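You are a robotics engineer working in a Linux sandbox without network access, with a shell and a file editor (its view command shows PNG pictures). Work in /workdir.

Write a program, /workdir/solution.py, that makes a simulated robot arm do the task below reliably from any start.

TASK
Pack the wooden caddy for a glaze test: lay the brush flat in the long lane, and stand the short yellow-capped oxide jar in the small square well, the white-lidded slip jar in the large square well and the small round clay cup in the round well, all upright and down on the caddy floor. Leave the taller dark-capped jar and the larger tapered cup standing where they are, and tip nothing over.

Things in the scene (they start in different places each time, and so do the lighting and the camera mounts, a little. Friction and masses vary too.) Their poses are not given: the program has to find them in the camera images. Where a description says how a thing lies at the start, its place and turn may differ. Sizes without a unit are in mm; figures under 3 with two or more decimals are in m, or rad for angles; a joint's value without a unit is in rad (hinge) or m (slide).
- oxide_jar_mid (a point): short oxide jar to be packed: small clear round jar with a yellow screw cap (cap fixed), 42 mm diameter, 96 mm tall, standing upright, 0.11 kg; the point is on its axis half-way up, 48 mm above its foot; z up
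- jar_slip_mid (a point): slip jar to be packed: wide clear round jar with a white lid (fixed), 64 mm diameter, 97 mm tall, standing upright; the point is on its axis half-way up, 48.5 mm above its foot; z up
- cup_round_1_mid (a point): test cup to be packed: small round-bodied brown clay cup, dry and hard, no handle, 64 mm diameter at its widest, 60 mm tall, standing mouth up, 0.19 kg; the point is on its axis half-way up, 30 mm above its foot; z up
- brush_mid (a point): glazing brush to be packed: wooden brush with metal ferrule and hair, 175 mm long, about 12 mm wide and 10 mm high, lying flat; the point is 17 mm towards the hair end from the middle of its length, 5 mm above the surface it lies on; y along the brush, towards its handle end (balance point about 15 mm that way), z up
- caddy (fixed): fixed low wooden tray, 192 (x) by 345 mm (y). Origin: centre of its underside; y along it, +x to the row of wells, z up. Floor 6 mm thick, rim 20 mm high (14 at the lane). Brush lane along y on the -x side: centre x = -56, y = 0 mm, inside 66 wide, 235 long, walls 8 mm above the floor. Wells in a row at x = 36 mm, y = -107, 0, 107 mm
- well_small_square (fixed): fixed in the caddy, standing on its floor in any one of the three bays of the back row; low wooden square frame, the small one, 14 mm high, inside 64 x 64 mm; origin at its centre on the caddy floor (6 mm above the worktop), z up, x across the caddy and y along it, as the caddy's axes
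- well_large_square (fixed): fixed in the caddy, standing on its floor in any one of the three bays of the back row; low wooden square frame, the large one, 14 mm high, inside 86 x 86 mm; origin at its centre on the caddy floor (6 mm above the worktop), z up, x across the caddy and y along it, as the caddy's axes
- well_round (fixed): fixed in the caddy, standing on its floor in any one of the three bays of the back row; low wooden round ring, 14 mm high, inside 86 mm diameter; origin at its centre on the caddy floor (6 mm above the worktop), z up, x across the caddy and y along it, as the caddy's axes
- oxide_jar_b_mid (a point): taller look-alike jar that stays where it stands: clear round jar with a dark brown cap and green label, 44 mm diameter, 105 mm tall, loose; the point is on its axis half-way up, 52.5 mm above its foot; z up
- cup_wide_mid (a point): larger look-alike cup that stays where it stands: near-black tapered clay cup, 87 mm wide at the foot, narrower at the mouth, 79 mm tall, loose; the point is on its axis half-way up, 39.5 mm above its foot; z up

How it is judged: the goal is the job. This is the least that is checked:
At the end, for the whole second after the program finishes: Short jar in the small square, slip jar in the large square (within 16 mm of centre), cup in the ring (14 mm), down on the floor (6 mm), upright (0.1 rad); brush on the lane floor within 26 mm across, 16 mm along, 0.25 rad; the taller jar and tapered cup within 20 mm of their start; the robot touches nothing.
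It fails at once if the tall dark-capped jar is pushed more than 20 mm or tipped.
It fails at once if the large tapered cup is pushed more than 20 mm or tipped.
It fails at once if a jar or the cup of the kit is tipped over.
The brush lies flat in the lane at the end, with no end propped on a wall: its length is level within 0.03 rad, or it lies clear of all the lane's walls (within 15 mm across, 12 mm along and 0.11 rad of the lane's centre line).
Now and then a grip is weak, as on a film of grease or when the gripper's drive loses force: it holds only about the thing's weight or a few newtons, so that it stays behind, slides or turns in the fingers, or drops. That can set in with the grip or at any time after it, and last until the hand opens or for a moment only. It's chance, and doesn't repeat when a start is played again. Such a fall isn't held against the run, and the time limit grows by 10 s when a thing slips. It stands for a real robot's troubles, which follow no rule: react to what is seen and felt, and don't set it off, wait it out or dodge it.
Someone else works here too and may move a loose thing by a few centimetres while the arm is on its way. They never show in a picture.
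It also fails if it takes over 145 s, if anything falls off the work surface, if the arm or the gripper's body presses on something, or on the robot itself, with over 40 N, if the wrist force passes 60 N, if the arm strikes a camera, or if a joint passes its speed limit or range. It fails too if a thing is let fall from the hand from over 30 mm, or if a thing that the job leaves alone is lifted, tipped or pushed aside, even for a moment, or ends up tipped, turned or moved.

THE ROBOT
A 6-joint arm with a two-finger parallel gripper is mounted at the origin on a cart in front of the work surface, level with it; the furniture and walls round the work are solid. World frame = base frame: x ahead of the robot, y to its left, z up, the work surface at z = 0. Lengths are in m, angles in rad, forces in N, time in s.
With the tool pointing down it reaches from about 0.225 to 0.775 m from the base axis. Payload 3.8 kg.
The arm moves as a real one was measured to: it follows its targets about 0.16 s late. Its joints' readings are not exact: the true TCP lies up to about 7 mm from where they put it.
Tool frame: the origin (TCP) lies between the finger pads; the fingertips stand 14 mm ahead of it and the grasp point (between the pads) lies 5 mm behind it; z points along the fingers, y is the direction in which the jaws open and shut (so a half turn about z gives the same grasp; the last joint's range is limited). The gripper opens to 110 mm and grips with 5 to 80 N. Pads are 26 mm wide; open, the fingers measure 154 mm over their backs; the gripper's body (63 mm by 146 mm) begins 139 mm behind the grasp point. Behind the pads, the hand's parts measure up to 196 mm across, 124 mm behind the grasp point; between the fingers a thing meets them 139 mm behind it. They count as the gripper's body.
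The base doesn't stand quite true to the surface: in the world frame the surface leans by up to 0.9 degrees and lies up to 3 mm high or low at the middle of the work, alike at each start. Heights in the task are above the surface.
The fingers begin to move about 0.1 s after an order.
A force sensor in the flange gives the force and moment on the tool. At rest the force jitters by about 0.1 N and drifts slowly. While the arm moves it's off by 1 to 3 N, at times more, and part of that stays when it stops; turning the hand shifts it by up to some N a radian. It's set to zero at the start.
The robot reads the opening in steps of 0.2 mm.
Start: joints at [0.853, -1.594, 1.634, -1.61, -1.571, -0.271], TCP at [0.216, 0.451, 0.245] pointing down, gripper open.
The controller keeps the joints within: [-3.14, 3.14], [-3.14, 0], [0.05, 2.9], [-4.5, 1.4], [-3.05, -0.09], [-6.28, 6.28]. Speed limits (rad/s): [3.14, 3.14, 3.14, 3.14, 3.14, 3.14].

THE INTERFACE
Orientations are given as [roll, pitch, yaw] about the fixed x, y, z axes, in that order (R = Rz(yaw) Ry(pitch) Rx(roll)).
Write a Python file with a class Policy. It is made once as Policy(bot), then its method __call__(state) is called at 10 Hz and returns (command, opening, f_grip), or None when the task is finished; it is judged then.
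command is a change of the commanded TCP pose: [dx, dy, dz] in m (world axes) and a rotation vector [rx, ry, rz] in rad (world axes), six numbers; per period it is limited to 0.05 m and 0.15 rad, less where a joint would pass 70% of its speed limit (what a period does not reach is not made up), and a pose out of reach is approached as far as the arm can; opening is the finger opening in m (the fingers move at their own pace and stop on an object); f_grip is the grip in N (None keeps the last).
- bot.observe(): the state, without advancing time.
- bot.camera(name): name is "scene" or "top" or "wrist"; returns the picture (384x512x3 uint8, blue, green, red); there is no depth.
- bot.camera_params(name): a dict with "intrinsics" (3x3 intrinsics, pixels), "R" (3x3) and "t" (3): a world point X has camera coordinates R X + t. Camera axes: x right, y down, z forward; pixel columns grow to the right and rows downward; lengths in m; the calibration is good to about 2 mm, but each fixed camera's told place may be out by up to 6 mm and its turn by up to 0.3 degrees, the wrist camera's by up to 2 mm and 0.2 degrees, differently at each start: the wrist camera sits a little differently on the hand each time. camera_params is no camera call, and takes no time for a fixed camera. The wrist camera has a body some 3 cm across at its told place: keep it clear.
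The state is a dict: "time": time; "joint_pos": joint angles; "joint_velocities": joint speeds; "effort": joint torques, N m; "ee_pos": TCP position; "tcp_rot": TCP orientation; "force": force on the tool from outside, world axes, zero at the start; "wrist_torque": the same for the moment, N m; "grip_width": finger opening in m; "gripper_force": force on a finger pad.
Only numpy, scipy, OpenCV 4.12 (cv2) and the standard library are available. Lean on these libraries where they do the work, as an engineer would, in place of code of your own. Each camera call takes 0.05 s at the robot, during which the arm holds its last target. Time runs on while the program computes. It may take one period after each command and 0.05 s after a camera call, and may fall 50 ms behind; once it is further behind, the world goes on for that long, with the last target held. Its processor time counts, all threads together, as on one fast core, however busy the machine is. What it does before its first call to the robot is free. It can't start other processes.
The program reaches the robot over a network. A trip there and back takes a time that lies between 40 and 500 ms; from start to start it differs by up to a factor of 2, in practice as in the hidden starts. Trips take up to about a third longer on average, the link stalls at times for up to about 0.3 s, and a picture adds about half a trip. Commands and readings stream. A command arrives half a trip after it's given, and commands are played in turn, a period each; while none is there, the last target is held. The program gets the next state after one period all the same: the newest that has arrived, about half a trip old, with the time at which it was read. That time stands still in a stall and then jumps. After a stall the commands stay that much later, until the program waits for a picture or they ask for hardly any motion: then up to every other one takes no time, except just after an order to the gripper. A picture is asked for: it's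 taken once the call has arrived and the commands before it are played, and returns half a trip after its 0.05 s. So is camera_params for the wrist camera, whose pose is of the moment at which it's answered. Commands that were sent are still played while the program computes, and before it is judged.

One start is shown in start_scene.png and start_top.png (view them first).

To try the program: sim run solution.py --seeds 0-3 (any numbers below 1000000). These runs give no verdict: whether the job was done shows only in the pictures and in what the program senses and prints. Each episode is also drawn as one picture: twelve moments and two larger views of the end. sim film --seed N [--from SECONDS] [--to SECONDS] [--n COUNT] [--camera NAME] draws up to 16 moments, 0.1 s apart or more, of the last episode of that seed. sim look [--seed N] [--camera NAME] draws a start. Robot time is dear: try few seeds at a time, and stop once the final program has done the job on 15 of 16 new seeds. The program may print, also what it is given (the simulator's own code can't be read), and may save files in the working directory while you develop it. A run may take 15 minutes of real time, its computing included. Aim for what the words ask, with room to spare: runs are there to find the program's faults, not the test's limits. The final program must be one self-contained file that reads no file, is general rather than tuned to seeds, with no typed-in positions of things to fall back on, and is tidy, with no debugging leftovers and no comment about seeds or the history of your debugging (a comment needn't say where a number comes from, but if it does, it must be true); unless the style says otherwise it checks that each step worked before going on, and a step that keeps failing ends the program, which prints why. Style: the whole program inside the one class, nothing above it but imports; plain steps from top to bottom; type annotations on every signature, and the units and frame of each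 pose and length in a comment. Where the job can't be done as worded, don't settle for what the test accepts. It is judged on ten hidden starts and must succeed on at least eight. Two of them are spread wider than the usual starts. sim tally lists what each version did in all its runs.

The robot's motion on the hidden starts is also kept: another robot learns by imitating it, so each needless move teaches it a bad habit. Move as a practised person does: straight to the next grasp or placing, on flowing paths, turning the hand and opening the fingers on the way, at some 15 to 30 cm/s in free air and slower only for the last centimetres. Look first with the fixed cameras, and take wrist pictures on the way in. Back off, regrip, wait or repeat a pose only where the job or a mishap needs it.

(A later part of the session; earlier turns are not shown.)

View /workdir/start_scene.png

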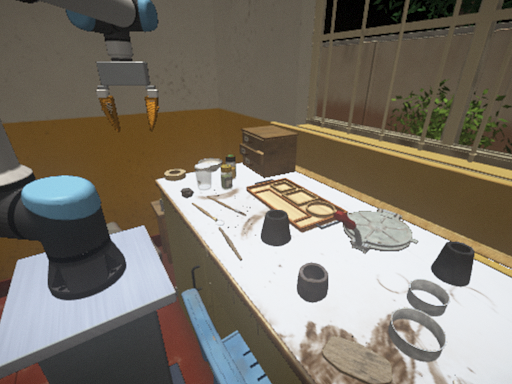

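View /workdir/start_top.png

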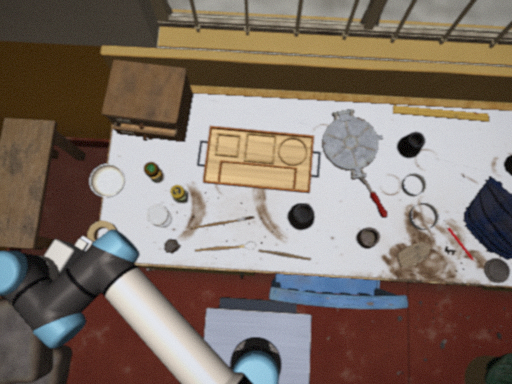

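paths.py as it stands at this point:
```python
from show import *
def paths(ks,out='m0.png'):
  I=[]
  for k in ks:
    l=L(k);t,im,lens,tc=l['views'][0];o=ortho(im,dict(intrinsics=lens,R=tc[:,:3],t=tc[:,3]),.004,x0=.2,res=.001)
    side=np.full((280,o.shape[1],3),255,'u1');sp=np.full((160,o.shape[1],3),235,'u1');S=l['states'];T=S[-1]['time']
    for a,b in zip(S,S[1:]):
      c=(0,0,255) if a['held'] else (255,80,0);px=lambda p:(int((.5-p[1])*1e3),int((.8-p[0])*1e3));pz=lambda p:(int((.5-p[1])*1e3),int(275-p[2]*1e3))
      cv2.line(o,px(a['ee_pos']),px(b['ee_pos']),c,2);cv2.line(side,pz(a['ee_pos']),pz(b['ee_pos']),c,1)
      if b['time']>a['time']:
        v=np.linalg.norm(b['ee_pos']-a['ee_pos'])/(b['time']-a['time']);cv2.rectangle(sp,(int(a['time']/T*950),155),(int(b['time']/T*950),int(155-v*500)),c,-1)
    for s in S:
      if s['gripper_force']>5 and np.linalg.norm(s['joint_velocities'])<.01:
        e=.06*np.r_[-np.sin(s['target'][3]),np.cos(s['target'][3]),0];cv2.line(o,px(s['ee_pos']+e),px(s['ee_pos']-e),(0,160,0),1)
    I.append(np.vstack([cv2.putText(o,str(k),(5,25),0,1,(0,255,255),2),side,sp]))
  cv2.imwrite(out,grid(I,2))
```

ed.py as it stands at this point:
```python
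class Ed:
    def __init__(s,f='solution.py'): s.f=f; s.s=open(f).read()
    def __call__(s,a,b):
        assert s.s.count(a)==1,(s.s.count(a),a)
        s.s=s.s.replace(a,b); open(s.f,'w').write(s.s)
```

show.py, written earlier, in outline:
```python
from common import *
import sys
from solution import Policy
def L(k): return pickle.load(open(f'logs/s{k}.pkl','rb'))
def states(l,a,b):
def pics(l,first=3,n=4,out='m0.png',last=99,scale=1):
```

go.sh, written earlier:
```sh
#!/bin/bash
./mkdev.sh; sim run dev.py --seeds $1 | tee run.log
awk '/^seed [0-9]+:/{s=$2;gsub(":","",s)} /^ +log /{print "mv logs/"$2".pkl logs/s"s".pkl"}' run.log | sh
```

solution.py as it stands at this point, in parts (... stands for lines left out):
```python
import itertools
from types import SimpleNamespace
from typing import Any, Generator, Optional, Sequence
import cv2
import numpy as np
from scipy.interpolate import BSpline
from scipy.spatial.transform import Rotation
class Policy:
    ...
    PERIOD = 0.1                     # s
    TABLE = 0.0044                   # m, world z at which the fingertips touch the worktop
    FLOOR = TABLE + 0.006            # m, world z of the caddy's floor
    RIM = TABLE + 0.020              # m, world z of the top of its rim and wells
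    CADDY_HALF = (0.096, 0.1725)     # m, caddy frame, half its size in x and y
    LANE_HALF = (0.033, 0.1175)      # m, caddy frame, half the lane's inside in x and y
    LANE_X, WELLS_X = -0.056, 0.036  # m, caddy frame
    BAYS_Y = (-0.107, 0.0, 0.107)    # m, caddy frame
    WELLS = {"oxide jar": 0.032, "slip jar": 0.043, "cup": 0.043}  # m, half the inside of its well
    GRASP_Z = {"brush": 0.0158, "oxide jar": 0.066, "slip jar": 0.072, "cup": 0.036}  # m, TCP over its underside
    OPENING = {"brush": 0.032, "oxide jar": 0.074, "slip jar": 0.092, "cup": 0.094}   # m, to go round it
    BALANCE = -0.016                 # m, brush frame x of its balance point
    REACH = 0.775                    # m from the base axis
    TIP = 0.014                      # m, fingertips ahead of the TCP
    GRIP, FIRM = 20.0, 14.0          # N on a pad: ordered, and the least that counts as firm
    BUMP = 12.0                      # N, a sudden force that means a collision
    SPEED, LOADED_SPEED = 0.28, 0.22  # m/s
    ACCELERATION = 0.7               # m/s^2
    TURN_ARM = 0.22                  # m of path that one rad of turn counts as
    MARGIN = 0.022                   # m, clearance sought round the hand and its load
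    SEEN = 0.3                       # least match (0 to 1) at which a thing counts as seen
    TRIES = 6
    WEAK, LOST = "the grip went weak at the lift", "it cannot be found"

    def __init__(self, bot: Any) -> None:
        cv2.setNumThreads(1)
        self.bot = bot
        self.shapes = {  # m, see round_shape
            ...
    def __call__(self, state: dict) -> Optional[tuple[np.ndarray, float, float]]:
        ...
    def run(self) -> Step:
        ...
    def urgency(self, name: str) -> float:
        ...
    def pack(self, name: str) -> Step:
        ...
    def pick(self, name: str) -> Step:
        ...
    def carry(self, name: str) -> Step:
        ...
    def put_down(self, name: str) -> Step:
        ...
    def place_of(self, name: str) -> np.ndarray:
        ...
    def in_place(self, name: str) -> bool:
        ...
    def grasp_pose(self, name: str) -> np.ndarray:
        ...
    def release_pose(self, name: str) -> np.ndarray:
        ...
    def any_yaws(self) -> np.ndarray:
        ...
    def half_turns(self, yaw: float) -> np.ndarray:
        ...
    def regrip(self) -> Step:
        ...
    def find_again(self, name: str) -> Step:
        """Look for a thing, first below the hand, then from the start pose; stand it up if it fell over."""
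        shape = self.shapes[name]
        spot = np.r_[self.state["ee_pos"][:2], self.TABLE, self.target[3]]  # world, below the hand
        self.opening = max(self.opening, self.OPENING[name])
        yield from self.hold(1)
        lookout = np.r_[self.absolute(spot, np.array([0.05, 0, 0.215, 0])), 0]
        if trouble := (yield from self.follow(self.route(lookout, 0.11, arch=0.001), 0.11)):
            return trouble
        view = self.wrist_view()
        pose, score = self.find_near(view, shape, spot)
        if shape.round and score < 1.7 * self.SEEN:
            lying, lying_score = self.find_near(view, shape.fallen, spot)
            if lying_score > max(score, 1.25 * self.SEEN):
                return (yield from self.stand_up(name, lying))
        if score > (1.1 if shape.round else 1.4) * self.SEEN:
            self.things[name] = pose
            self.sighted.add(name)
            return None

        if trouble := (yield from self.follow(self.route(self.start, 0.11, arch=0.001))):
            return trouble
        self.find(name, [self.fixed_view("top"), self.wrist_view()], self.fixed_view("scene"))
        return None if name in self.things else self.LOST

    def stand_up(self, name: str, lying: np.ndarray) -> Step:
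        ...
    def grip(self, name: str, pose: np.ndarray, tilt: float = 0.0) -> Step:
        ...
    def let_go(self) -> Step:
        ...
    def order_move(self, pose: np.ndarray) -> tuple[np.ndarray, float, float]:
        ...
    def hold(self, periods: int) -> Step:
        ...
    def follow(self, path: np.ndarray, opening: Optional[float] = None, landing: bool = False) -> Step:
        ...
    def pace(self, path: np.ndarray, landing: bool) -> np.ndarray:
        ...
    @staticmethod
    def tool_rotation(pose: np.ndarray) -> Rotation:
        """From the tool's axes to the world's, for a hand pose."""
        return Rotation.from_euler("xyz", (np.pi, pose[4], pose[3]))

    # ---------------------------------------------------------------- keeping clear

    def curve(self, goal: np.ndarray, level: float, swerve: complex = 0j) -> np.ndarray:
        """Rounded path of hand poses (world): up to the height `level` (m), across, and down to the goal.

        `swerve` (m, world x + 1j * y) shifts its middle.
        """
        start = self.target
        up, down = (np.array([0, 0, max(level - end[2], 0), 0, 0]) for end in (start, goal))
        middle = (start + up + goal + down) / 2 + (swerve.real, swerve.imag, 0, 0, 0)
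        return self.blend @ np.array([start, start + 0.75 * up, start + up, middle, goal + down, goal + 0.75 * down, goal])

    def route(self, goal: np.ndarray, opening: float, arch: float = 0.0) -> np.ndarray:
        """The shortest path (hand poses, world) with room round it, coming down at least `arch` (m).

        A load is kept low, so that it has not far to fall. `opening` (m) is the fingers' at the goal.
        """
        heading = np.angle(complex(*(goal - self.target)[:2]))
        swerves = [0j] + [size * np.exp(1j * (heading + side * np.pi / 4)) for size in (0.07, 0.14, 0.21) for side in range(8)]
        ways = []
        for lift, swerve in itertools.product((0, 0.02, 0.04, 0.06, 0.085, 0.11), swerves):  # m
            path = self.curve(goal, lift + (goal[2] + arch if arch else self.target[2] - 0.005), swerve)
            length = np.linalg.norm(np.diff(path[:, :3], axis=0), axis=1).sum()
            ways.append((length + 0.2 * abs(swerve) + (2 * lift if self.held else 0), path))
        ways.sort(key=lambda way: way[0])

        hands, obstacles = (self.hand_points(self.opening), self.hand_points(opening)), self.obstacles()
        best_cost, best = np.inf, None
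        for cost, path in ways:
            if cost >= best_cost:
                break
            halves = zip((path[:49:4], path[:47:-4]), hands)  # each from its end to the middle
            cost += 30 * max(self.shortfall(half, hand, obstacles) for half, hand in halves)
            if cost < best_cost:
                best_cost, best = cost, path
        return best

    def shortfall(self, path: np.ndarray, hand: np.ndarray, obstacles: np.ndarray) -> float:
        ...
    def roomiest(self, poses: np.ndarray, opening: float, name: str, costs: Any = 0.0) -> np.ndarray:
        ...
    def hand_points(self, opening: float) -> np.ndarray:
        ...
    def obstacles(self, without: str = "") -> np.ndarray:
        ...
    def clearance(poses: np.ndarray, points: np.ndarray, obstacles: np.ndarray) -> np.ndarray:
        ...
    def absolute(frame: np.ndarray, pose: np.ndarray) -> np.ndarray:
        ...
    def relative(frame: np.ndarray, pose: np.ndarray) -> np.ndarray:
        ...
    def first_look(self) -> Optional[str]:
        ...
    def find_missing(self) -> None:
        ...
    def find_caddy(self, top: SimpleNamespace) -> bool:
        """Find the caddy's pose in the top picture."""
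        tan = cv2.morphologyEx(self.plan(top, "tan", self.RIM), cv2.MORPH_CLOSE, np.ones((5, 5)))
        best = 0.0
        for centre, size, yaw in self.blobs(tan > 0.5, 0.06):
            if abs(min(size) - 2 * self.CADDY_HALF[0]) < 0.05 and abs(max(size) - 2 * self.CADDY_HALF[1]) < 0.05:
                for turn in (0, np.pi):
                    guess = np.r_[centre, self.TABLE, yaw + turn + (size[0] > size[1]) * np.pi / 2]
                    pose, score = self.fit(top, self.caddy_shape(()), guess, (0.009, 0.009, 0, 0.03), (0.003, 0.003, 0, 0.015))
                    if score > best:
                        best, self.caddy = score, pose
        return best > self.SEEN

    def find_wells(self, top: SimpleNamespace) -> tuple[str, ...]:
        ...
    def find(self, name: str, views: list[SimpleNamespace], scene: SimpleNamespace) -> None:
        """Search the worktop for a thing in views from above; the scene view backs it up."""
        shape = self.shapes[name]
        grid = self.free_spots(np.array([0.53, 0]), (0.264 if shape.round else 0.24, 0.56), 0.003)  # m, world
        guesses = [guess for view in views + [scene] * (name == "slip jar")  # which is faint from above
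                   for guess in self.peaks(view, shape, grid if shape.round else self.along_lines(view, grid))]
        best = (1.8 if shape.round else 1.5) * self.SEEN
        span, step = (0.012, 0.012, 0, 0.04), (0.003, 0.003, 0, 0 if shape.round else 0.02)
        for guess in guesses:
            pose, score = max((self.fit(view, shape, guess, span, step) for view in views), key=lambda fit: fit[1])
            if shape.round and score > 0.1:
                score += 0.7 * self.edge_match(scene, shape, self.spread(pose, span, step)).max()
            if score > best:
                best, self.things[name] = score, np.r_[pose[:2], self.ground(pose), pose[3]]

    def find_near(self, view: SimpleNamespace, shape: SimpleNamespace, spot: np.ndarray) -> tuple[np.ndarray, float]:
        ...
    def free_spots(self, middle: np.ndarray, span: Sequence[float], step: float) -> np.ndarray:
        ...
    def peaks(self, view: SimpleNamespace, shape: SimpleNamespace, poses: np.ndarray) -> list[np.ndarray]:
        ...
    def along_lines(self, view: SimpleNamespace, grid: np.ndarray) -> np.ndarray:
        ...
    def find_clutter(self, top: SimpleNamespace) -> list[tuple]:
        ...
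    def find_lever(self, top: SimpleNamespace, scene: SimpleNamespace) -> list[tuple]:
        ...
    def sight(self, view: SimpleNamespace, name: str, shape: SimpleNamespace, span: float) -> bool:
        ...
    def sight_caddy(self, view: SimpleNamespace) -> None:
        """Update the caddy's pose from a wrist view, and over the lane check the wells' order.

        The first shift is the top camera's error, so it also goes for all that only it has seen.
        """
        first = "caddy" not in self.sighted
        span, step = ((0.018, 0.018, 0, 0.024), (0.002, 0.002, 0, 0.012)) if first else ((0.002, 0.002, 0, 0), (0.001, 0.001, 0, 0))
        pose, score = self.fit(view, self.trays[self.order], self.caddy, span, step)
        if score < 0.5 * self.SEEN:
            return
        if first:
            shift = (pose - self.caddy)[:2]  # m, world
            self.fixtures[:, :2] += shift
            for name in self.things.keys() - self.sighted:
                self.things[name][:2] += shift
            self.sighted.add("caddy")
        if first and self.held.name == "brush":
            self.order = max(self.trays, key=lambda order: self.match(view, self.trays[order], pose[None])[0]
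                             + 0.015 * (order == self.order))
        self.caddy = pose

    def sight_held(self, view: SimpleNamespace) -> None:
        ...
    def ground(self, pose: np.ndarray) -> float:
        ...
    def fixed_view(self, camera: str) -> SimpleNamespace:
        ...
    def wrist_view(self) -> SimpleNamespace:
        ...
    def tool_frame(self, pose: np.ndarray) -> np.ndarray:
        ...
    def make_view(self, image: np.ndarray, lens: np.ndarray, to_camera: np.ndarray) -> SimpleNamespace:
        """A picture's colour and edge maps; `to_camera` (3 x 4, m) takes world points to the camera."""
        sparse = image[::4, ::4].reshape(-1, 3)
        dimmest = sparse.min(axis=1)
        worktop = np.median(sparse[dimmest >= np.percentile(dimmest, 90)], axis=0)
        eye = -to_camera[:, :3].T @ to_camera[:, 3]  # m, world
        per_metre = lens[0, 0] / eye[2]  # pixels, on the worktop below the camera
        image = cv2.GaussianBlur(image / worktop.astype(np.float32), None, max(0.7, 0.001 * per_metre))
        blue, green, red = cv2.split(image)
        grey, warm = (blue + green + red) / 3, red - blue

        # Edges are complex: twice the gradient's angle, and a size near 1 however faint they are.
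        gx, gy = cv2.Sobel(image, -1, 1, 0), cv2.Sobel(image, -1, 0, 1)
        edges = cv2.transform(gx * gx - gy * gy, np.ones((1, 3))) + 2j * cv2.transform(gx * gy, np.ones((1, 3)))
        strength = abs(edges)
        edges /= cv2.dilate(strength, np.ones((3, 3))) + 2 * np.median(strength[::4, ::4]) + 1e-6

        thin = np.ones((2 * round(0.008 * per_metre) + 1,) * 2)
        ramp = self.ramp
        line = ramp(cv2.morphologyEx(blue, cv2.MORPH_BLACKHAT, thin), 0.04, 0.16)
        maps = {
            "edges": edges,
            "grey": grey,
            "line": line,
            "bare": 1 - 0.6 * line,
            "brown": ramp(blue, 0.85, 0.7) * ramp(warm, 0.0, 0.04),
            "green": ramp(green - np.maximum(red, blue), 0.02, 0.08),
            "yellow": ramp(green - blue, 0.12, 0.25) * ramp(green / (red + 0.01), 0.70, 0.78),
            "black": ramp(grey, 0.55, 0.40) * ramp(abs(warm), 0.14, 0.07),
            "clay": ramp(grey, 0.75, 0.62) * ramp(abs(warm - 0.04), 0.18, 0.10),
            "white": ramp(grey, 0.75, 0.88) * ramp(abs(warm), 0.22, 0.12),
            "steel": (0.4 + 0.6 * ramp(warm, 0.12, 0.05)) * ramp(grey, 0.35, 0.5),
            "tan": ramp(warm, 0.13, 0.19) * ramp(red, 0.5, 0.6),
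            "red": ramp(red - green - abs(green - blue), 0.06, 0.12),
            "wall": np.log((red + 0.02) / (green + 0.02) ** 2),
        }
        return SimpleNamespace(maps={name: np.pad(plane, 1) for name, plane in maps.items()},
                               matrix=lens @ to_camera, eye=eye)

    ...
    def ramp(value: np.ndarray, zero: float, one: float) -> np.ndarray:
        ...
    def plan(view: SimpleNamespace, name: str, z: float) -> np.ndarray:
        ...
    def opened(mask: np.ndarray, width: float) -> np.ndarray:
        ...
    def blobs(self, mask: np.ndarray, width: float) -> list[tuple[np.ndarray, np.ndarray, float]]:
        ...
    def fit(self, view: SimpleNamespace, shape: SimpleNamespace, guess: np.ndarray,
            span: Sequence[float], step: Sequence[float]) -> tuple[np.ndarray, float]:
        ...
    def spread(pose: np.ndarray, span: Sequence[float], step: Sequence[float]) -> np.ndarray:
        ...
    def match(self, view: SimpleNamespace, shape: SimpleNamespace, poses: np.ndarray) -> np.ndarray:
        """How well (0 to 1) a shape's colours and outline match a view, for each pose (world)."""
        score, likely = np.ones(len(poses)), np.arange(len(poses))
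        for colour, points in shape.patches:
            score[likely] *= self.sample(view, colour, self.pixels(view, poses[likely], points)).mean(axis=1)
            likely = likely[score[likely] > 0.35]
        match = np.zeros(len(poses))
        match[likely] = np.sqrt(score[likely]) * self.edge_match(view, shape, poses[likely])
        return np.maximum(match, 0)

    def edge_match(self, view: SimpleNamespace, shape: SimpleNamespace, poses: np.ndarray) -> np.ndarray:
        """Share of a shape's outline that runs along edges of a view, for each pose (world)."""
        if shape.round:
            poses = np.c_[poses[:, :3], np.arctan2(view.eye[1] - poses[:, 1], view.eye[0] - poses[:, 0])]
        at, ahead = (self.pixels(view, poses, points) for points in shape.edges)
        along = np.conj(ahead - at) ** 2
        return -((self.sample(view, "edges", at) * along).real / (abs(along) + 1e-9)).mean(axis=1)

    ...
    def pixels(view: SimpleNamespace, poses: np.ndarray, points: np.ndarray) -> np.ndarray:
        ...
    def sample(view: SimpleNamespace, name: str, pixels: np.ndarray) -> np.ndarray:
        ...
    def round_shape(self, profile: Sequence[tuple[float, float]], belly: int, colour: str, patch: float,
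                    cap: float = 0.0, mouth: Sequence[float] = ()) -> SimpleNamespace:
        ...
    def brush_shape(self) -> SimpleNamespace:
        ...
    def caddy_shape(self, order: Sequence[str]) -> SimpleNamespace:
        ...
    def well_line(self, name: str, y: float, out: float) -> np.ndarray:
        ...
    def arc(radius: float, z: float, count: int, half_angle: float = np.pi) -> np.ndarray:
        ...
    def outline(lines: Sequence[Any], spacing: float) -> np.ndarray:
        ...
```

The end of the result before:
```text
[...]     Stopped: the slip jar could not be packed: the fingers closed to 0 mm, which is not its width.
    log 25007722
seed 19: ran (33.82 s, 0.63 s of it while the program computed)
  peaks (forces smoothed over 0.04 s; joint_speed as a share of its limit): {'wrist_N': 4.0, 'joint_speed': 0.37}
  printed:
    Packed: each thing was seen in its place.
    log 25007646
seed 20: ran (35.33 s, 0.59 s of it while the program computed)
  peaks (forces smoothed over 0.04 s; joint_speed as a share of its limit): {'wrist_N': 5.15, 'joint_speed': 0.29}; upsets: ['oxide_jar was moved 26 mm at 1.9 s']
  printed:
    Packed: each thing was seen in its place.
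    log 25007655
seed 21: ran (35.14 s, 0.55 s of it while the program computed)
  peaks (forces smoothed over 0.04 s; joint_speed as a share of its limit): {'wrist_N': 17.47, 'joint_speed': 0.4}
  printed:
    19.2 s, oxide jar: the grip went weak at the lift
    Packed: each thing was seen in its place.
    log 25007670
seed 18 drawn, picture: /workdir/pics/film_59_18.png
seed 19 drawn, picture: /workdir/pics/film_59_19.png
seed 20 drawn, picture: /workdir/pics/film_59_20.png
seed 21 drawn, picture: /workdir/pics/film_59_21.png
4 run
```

```bash
cd /workdir; export OMP_NUM_THREADS=1 OPENBLAS_NUM_THREADS=1; python3 -c "
from paths import *
l=L(18);ids=[i for i,v in enumerate(l['views']) if 17<v[0]<26 and v[2][0,0]>300];print(ids);best(l,ids,'m1.png')
paths((18,21),'m0.png')
l=L(21);F=np.array([s['force'] for s in l['states']]);i=np.linalg.norm(np.diff(F,axis=0),axis=1).argmax();t=l['states'][i]['time'];states(l,t-.8,t+.7)"
```

View /workdir/m1.png

View /workdir/m0.png

```text
[9, 10, 11, 12]
14.07 pos [680.1  51.8 127.8] tgt [679.7  48.2 118.9] -1.70 w 59.7 o 0 gf 20.0 F [ 0.2  0.5 -4.1] slip jar 0.00
14.17 pos [680.2  51.  127. ] tgt [679.7  48.2 106.3] -1.70 w 59.7 o 0 gf 20.0 F [ 0.9  1.  -3.2] slip jar 0.00
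14.26 pos [680.   49.7 125.4] tgt [679.7  48.1  96.7] -1.70 w 59.7 o 0 gf 20.0 F [-0.3  1.5 -2. ] slip jar 0.00
14.37 pos [679.8  48.7 119. ] tgt [679.7  48.1  90.6] -1.70 w 59.7 o 0 gf 20.0 F [ 0.2  0.7 -3. ] slip jar 0.00
14.47 pos [679.6  48.3 109.1] tgt [679.7  48.1  86.6] -1.70 w 59.7 o 0 gf 20.0 F [ 0.5  0.7 -3.4] slip jar 0.00
14.57 pos [679.4  48.2  99.8] tgt [679.7  48.1  85. ] -1.70 w 59.7 o 0 gf 20.0 F [ 0.   0.4 -3.2] slip jar 0.00
14.67 pos [679.4  48.2  92.9] tgt [679.7  48.1  83.4] -1.70 w 59.7 o 0 gf 20.0 F [-1.   0.4 -4.1] slip jar 0.00
14.77 pos [679.4  48.2  88.3] tgt [679.7  48.1  83.4] -1.70 w 59.7 o 0 gf 20.0 F [-0.5  0.4 -3.8] slip jar 0.00
14.87 pos [679.5  48.2  85.9] tgt [679.7  48.1  83.4] -1.70 w 59.7 o 79 gf 20.0 F [-2.6  2.1  8.6] None 0.00
14.97 pos [680.1  48.2  85.5] tgt [679.7  48.1  83.4] -1.70 w 59.7 o 79 gf 20.0 F [-4.2  1.5 16.1] None 0.00
15.07 pos [680.4  48.2  85.4] tgt [679.7  48.1  87. ] -1.70 w 61.4 o 79 gf 4.7 F [-2.7  1.1 10.3] None 0.02
15.33 pos [679.7  48.1  83.4] tgt [679.7  48.1  96.5] -1.70 w 78.5 o 79 gf 0.0 F [-0.3  0.6  0.2] None 0.00
15.43 pos [679.6  48.2  84. ] tgt [679.6  48.  112.8] -1.70 w 78.6 o 79 gf 0.0 F [ 0.2 -0.1 -0.4] None 0.00
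```

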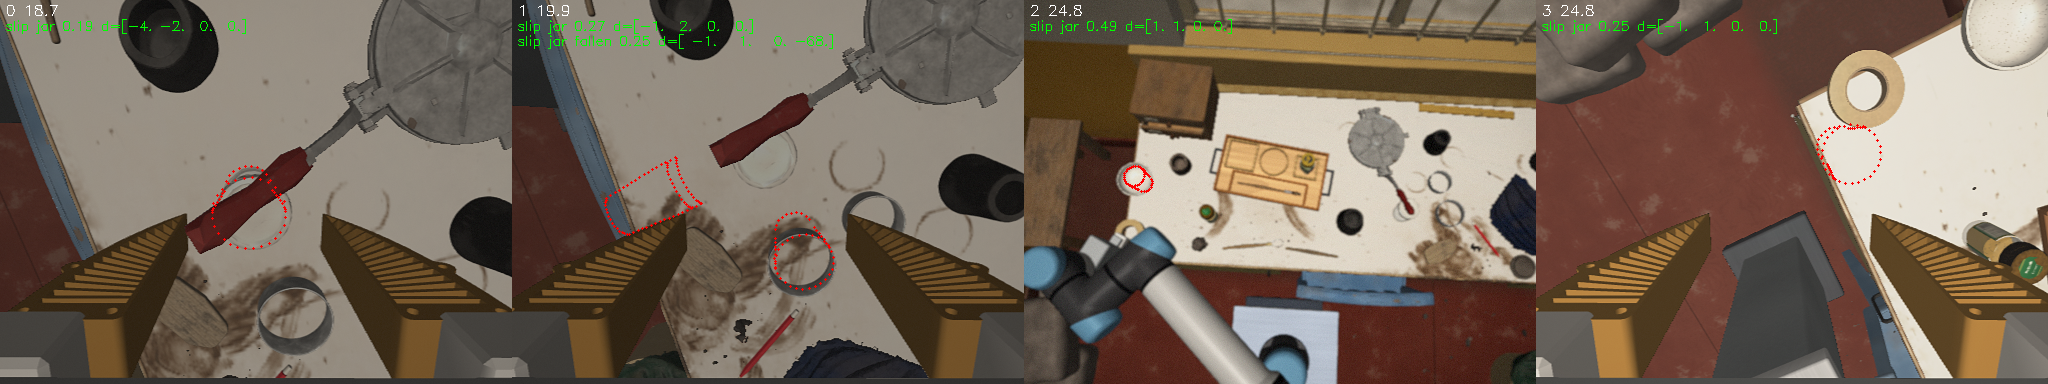

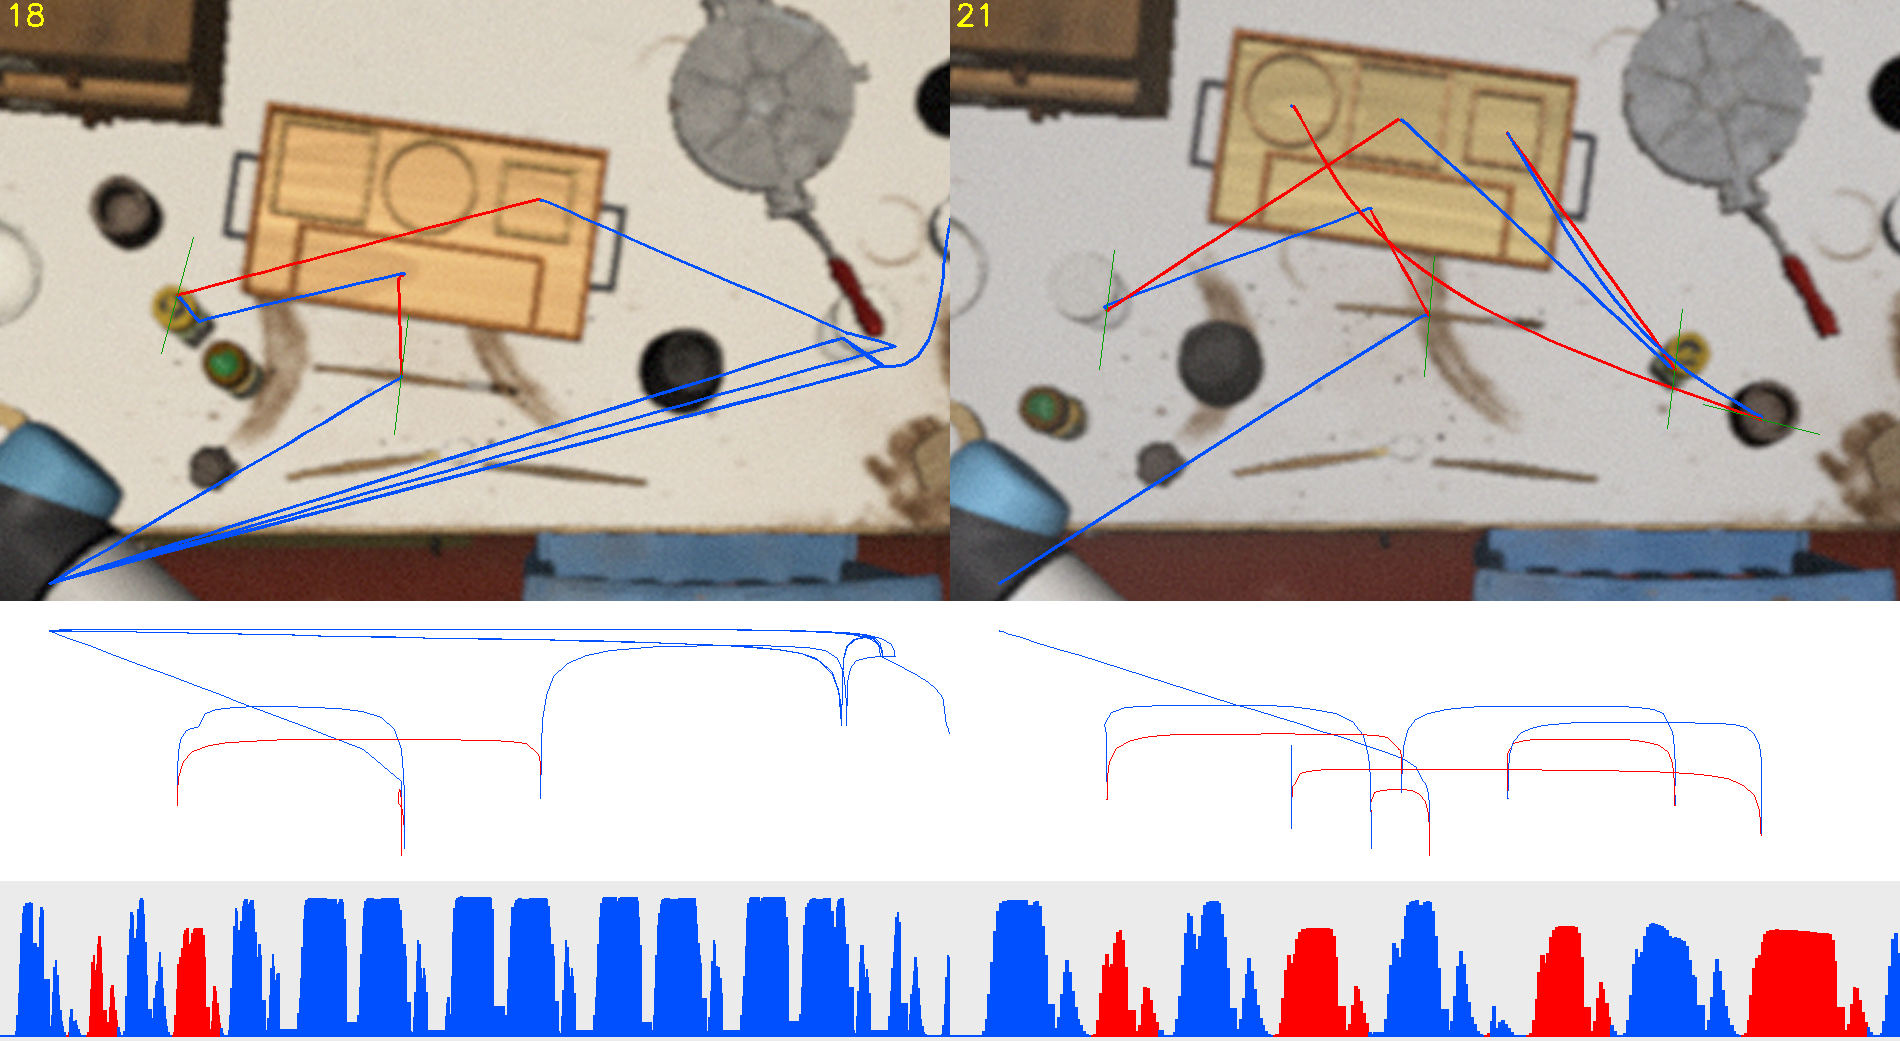

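```bash
cd /workdir; export OMP_NUM_THREADS=1 OPENBLAS_NUM_THREADS=1; python3 - <<'E'
from ed import Ed
rep=Ed()
def between(a,b): return rep.s[rep.s.index(a):rep.s.index(b)]
rep('''            score[likely] *= self.sample(view, colour, self.pixels(view, poses[likely], points)).mean(axis=1)
''','''            at = self.pixels(view, poses[likely], points)
            score[likely] *= self.visible_mean(view, at, self.sample(view, colour, at))
''')
rep('''        return -((self.sample(view, "edges", at) * along).real / (abs(along) + 1e-9)).mean(axis=1)
''','''        return self.visible_mean(view, at, -(self.sample(view, "edges", at) * along).real / (abs(along) + 1e-9))

    def visible_mean(self, view: SimpleNamespace, pixels: np.ndarray, values: np.ndarray) -> np.ndarray:
        """Mean of each row of values, leaving out up to half where the lever's red grip hides the pixels."""
        shown = 1 - self.sample(view, "hidden", pixels)
        return (values * shown).mean(axis=1) / np.maximum(shown.mean(axis=1), 0.5)
''')
rep('''            "red": ramp(red - green - abs(green - blue), 0.06, 0.12),
''','''            "red": reddish,
            "hidden": cv2.dilate(reddish, np.ones((3, 3))),
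''')
rep('''        maps = {
''','''        reddish = ramp(red - green - 2 * abs(green - blue), 0.05, 0.10)
        maps = {
''')
rep('''    SEEN = 0.3                       # least match (0 to 1) at which a thing counts as seen
''','''    SEEN = 0.35                      # least match (0 to 1) for a thing where it is expected
''')
rep('''        if shape.round and score < 1.7 * self.SEEN:''','''        if shape.round and score < 0.5:''')
rep("max(score, 1.25 * self.SEEN)","max(score, 0.38)")
rep("if score > (1.1 if shape.round else 1.4) * self.SEEN:","if score > (0.38 if shape.round else 0.45):")
rep("best = (1.8 if shape.round else 1.5) * self.SEEN","best = 0.56 if shape.round else 0.45  # the least match that counts")
rep("if score < 0.5 * self.SEEN:","if score < 0.4 * self.SEEN:  # the hand hides half of it")
rep("        return best > self.SEEN\n","        return best > 0.3\n")
rep(between("    def curve(","    def route("),'''    def curve(self, goal: np.ndarray, level: float, swerve: complex = 0j, headroom: float = 1.0) -> np.ndarray:
        """Rounded path of hand poses (world): up to the height `level` (m), across, and down to the goal.

        `swerve` (m, world x + 1j * y) shifts its middle; it rises at most `headroom` (m) before it sets off.
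        """
        start, z = self.target, np.array([0, 0, 1, 0, 0])
        up, down = max(level - start[2], 0), max(level - goal[2], 0)  # m
        middle = (start + goal + (up + down) * z) / 2 + (swerve.real, swerve.imag, 0, 0, 0)
        up = min(up, headroom)
        return self.blend @ np.array([start, start + 0.75 * up * z, start + up * z, middle,
                                      goal + down * z, goal + 0.75 * down * z, goal])

''')
rep('''        for lift, swerve in itertools.product((0, 0.02, 0.04, 0.06, 0.085, 0.11), swerves):  # m
            path = self.curve(goal, lift + (goal[2] + arch if arch else self.target[2] - 0.005), swerve)
            length = np.linalg.norm(np.diff(path[:, :3], axis=0), axis=1).sum()
            ways.append((length + 0.2 * abs(swerve) + (2 * lift if self.held else 0), path))
''','''        lifts = [(lift, 1.0) for lift in (0, 0.02, 0.04, 0.06, 0.085, 0.11)] + [(0, 0.01)] * bool(self.held)
        for (lift, headroom), swerve in itertools.product(lifts, swerves):  # m
            path = self.curve(goal, lift + (goal[2] + arch if arch else self.target[2] - 0.005), swerve, headroom)
            length = np.linalg.norm(np.diff(path[:, :3], axis=0), axis=1).sum()
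            ways.append((length + 0.2 * abs(swerve) + 2 * lift * bool(self.held) + 0.25 * (headroom < 1), path))
''')
E
python3 t2.py 'range(24)' | awk '{print $1,$2,$3,$(NF-3),$(NF-2),$(NF-1),$NF}' | paste - - - -; python3 -c "
from show import *
l=L(18)
for vn,nm,g,p,sc,span in l['fits']:
  if nm=='slip jar' and span[0]==.06: print(sc,P.fit(P.make_view(*l['views'][vn][1:]),P.shapes[nm],g,span,(.002,.002,0,0)))
v=P.make_view(*l['views'][9][1:]);v2=P.make_view(*l['views'][7][1:]);cv2.imwrite('m2.png',np.hstack([v.maps['hidden'],v2.maps['hidden'],P.make_view(*l['views'][0][1:]).maps['hidden']])*255)
"; ./go.sh 18
```

View /workdir/m2.png

View /workdir/m0.png

```text
0 None 0.62s 9. ] 24 []	1 None 0.60s 9. ] 21 []	2 None 0.56s 9. ] 17 []	3 None 0.56s 9. ] 22 []
4 None 0.62s 9. ] 17 []	5 None 0.59s 9. ] 16 []	6 None 0.57s 9. ] 18 []	7 None 0.61s 9. ] 16 []
8 None 0.64s 9. ] 18 []	9 None 0.64s 9. ] 16 []	10 None 0.59s 9. ] 17 []	11 None 0.58s 9. ] 30 []
12 None 0.57s 9. ] 18 []	13 None 0.59s 9. ] 19 []	14 None 0.55s 9. ] 18 []	15 None 0.62s 9. ] 19 []
16 None 0.62s 9. ] 20 []	17 None 0.61s 9. ] 20 []	18 None 0.58s 9. ] 24 []	19 None 0.58s 9. ] 18 []
20 None 0.58s 9. ] 18 []	21 None 0.64s 9. ] 19 []	22 None 0.59s 9. ] 16 []	23 None 0.59s 9. ] 21 []
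0.1925228000471554 (array([ 0.4658, -0.3505,  0.0044,  0.    ]), 0.4826561510562897)
0.25989670795451786 (array([ 0.4678, -0.349 ,  0.0044,  0.    ]), 0.5133679509162903)
0.22948569155833076 (array([ 0.4678, -0.349 ,  0.0044,  0.    ]), 0.500288188457489)
0.2226280199839717 (array([ 0.4683, -0.349 ,  0.0044,  0.    ]), 0.5160105228424072)
0.20932853978951058 (array([ 0.4648, -0.3505,  0.0044,  0.    ]), 0.4796430170536041)
0.31029438972473145 (array([ 0.5818, -0.4511,  0.0044,  0.    ]), 0.31029438972473145)
seed 18: ran (24.07 s, 1.37 s of it while the program computed)
  peaks (forces smoothed over 0.04 s; joint_speed as a share of its limit): {'wrist_N': 48.41, 'joint_speed': 0.26}; upsets: ['oxide_jar was moved 35 mm at 2.4 s']
  printed:
    19.9 s, slip jar: the hand met something
    20.4 s, slip jar: the hand met something
    21.3 s, slip jar: the hand met something
    21.6 s, slip jar: it slipped from the fingers
    22.0 s, slip jar: the hand met something
    22.4 s, slip jar: the hand met something
    Stopped: the slip jar could not be packed: the hand met something.
    log 25129123
seed 18 drawn, picture: /workdir/pics/film_60_18.png
1 run
[ WARN:0@0.530] global loadsave.cpp:1063 imwrite_ Unsupported depth image for selected encoder is fallbacked to CV_8U.
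```

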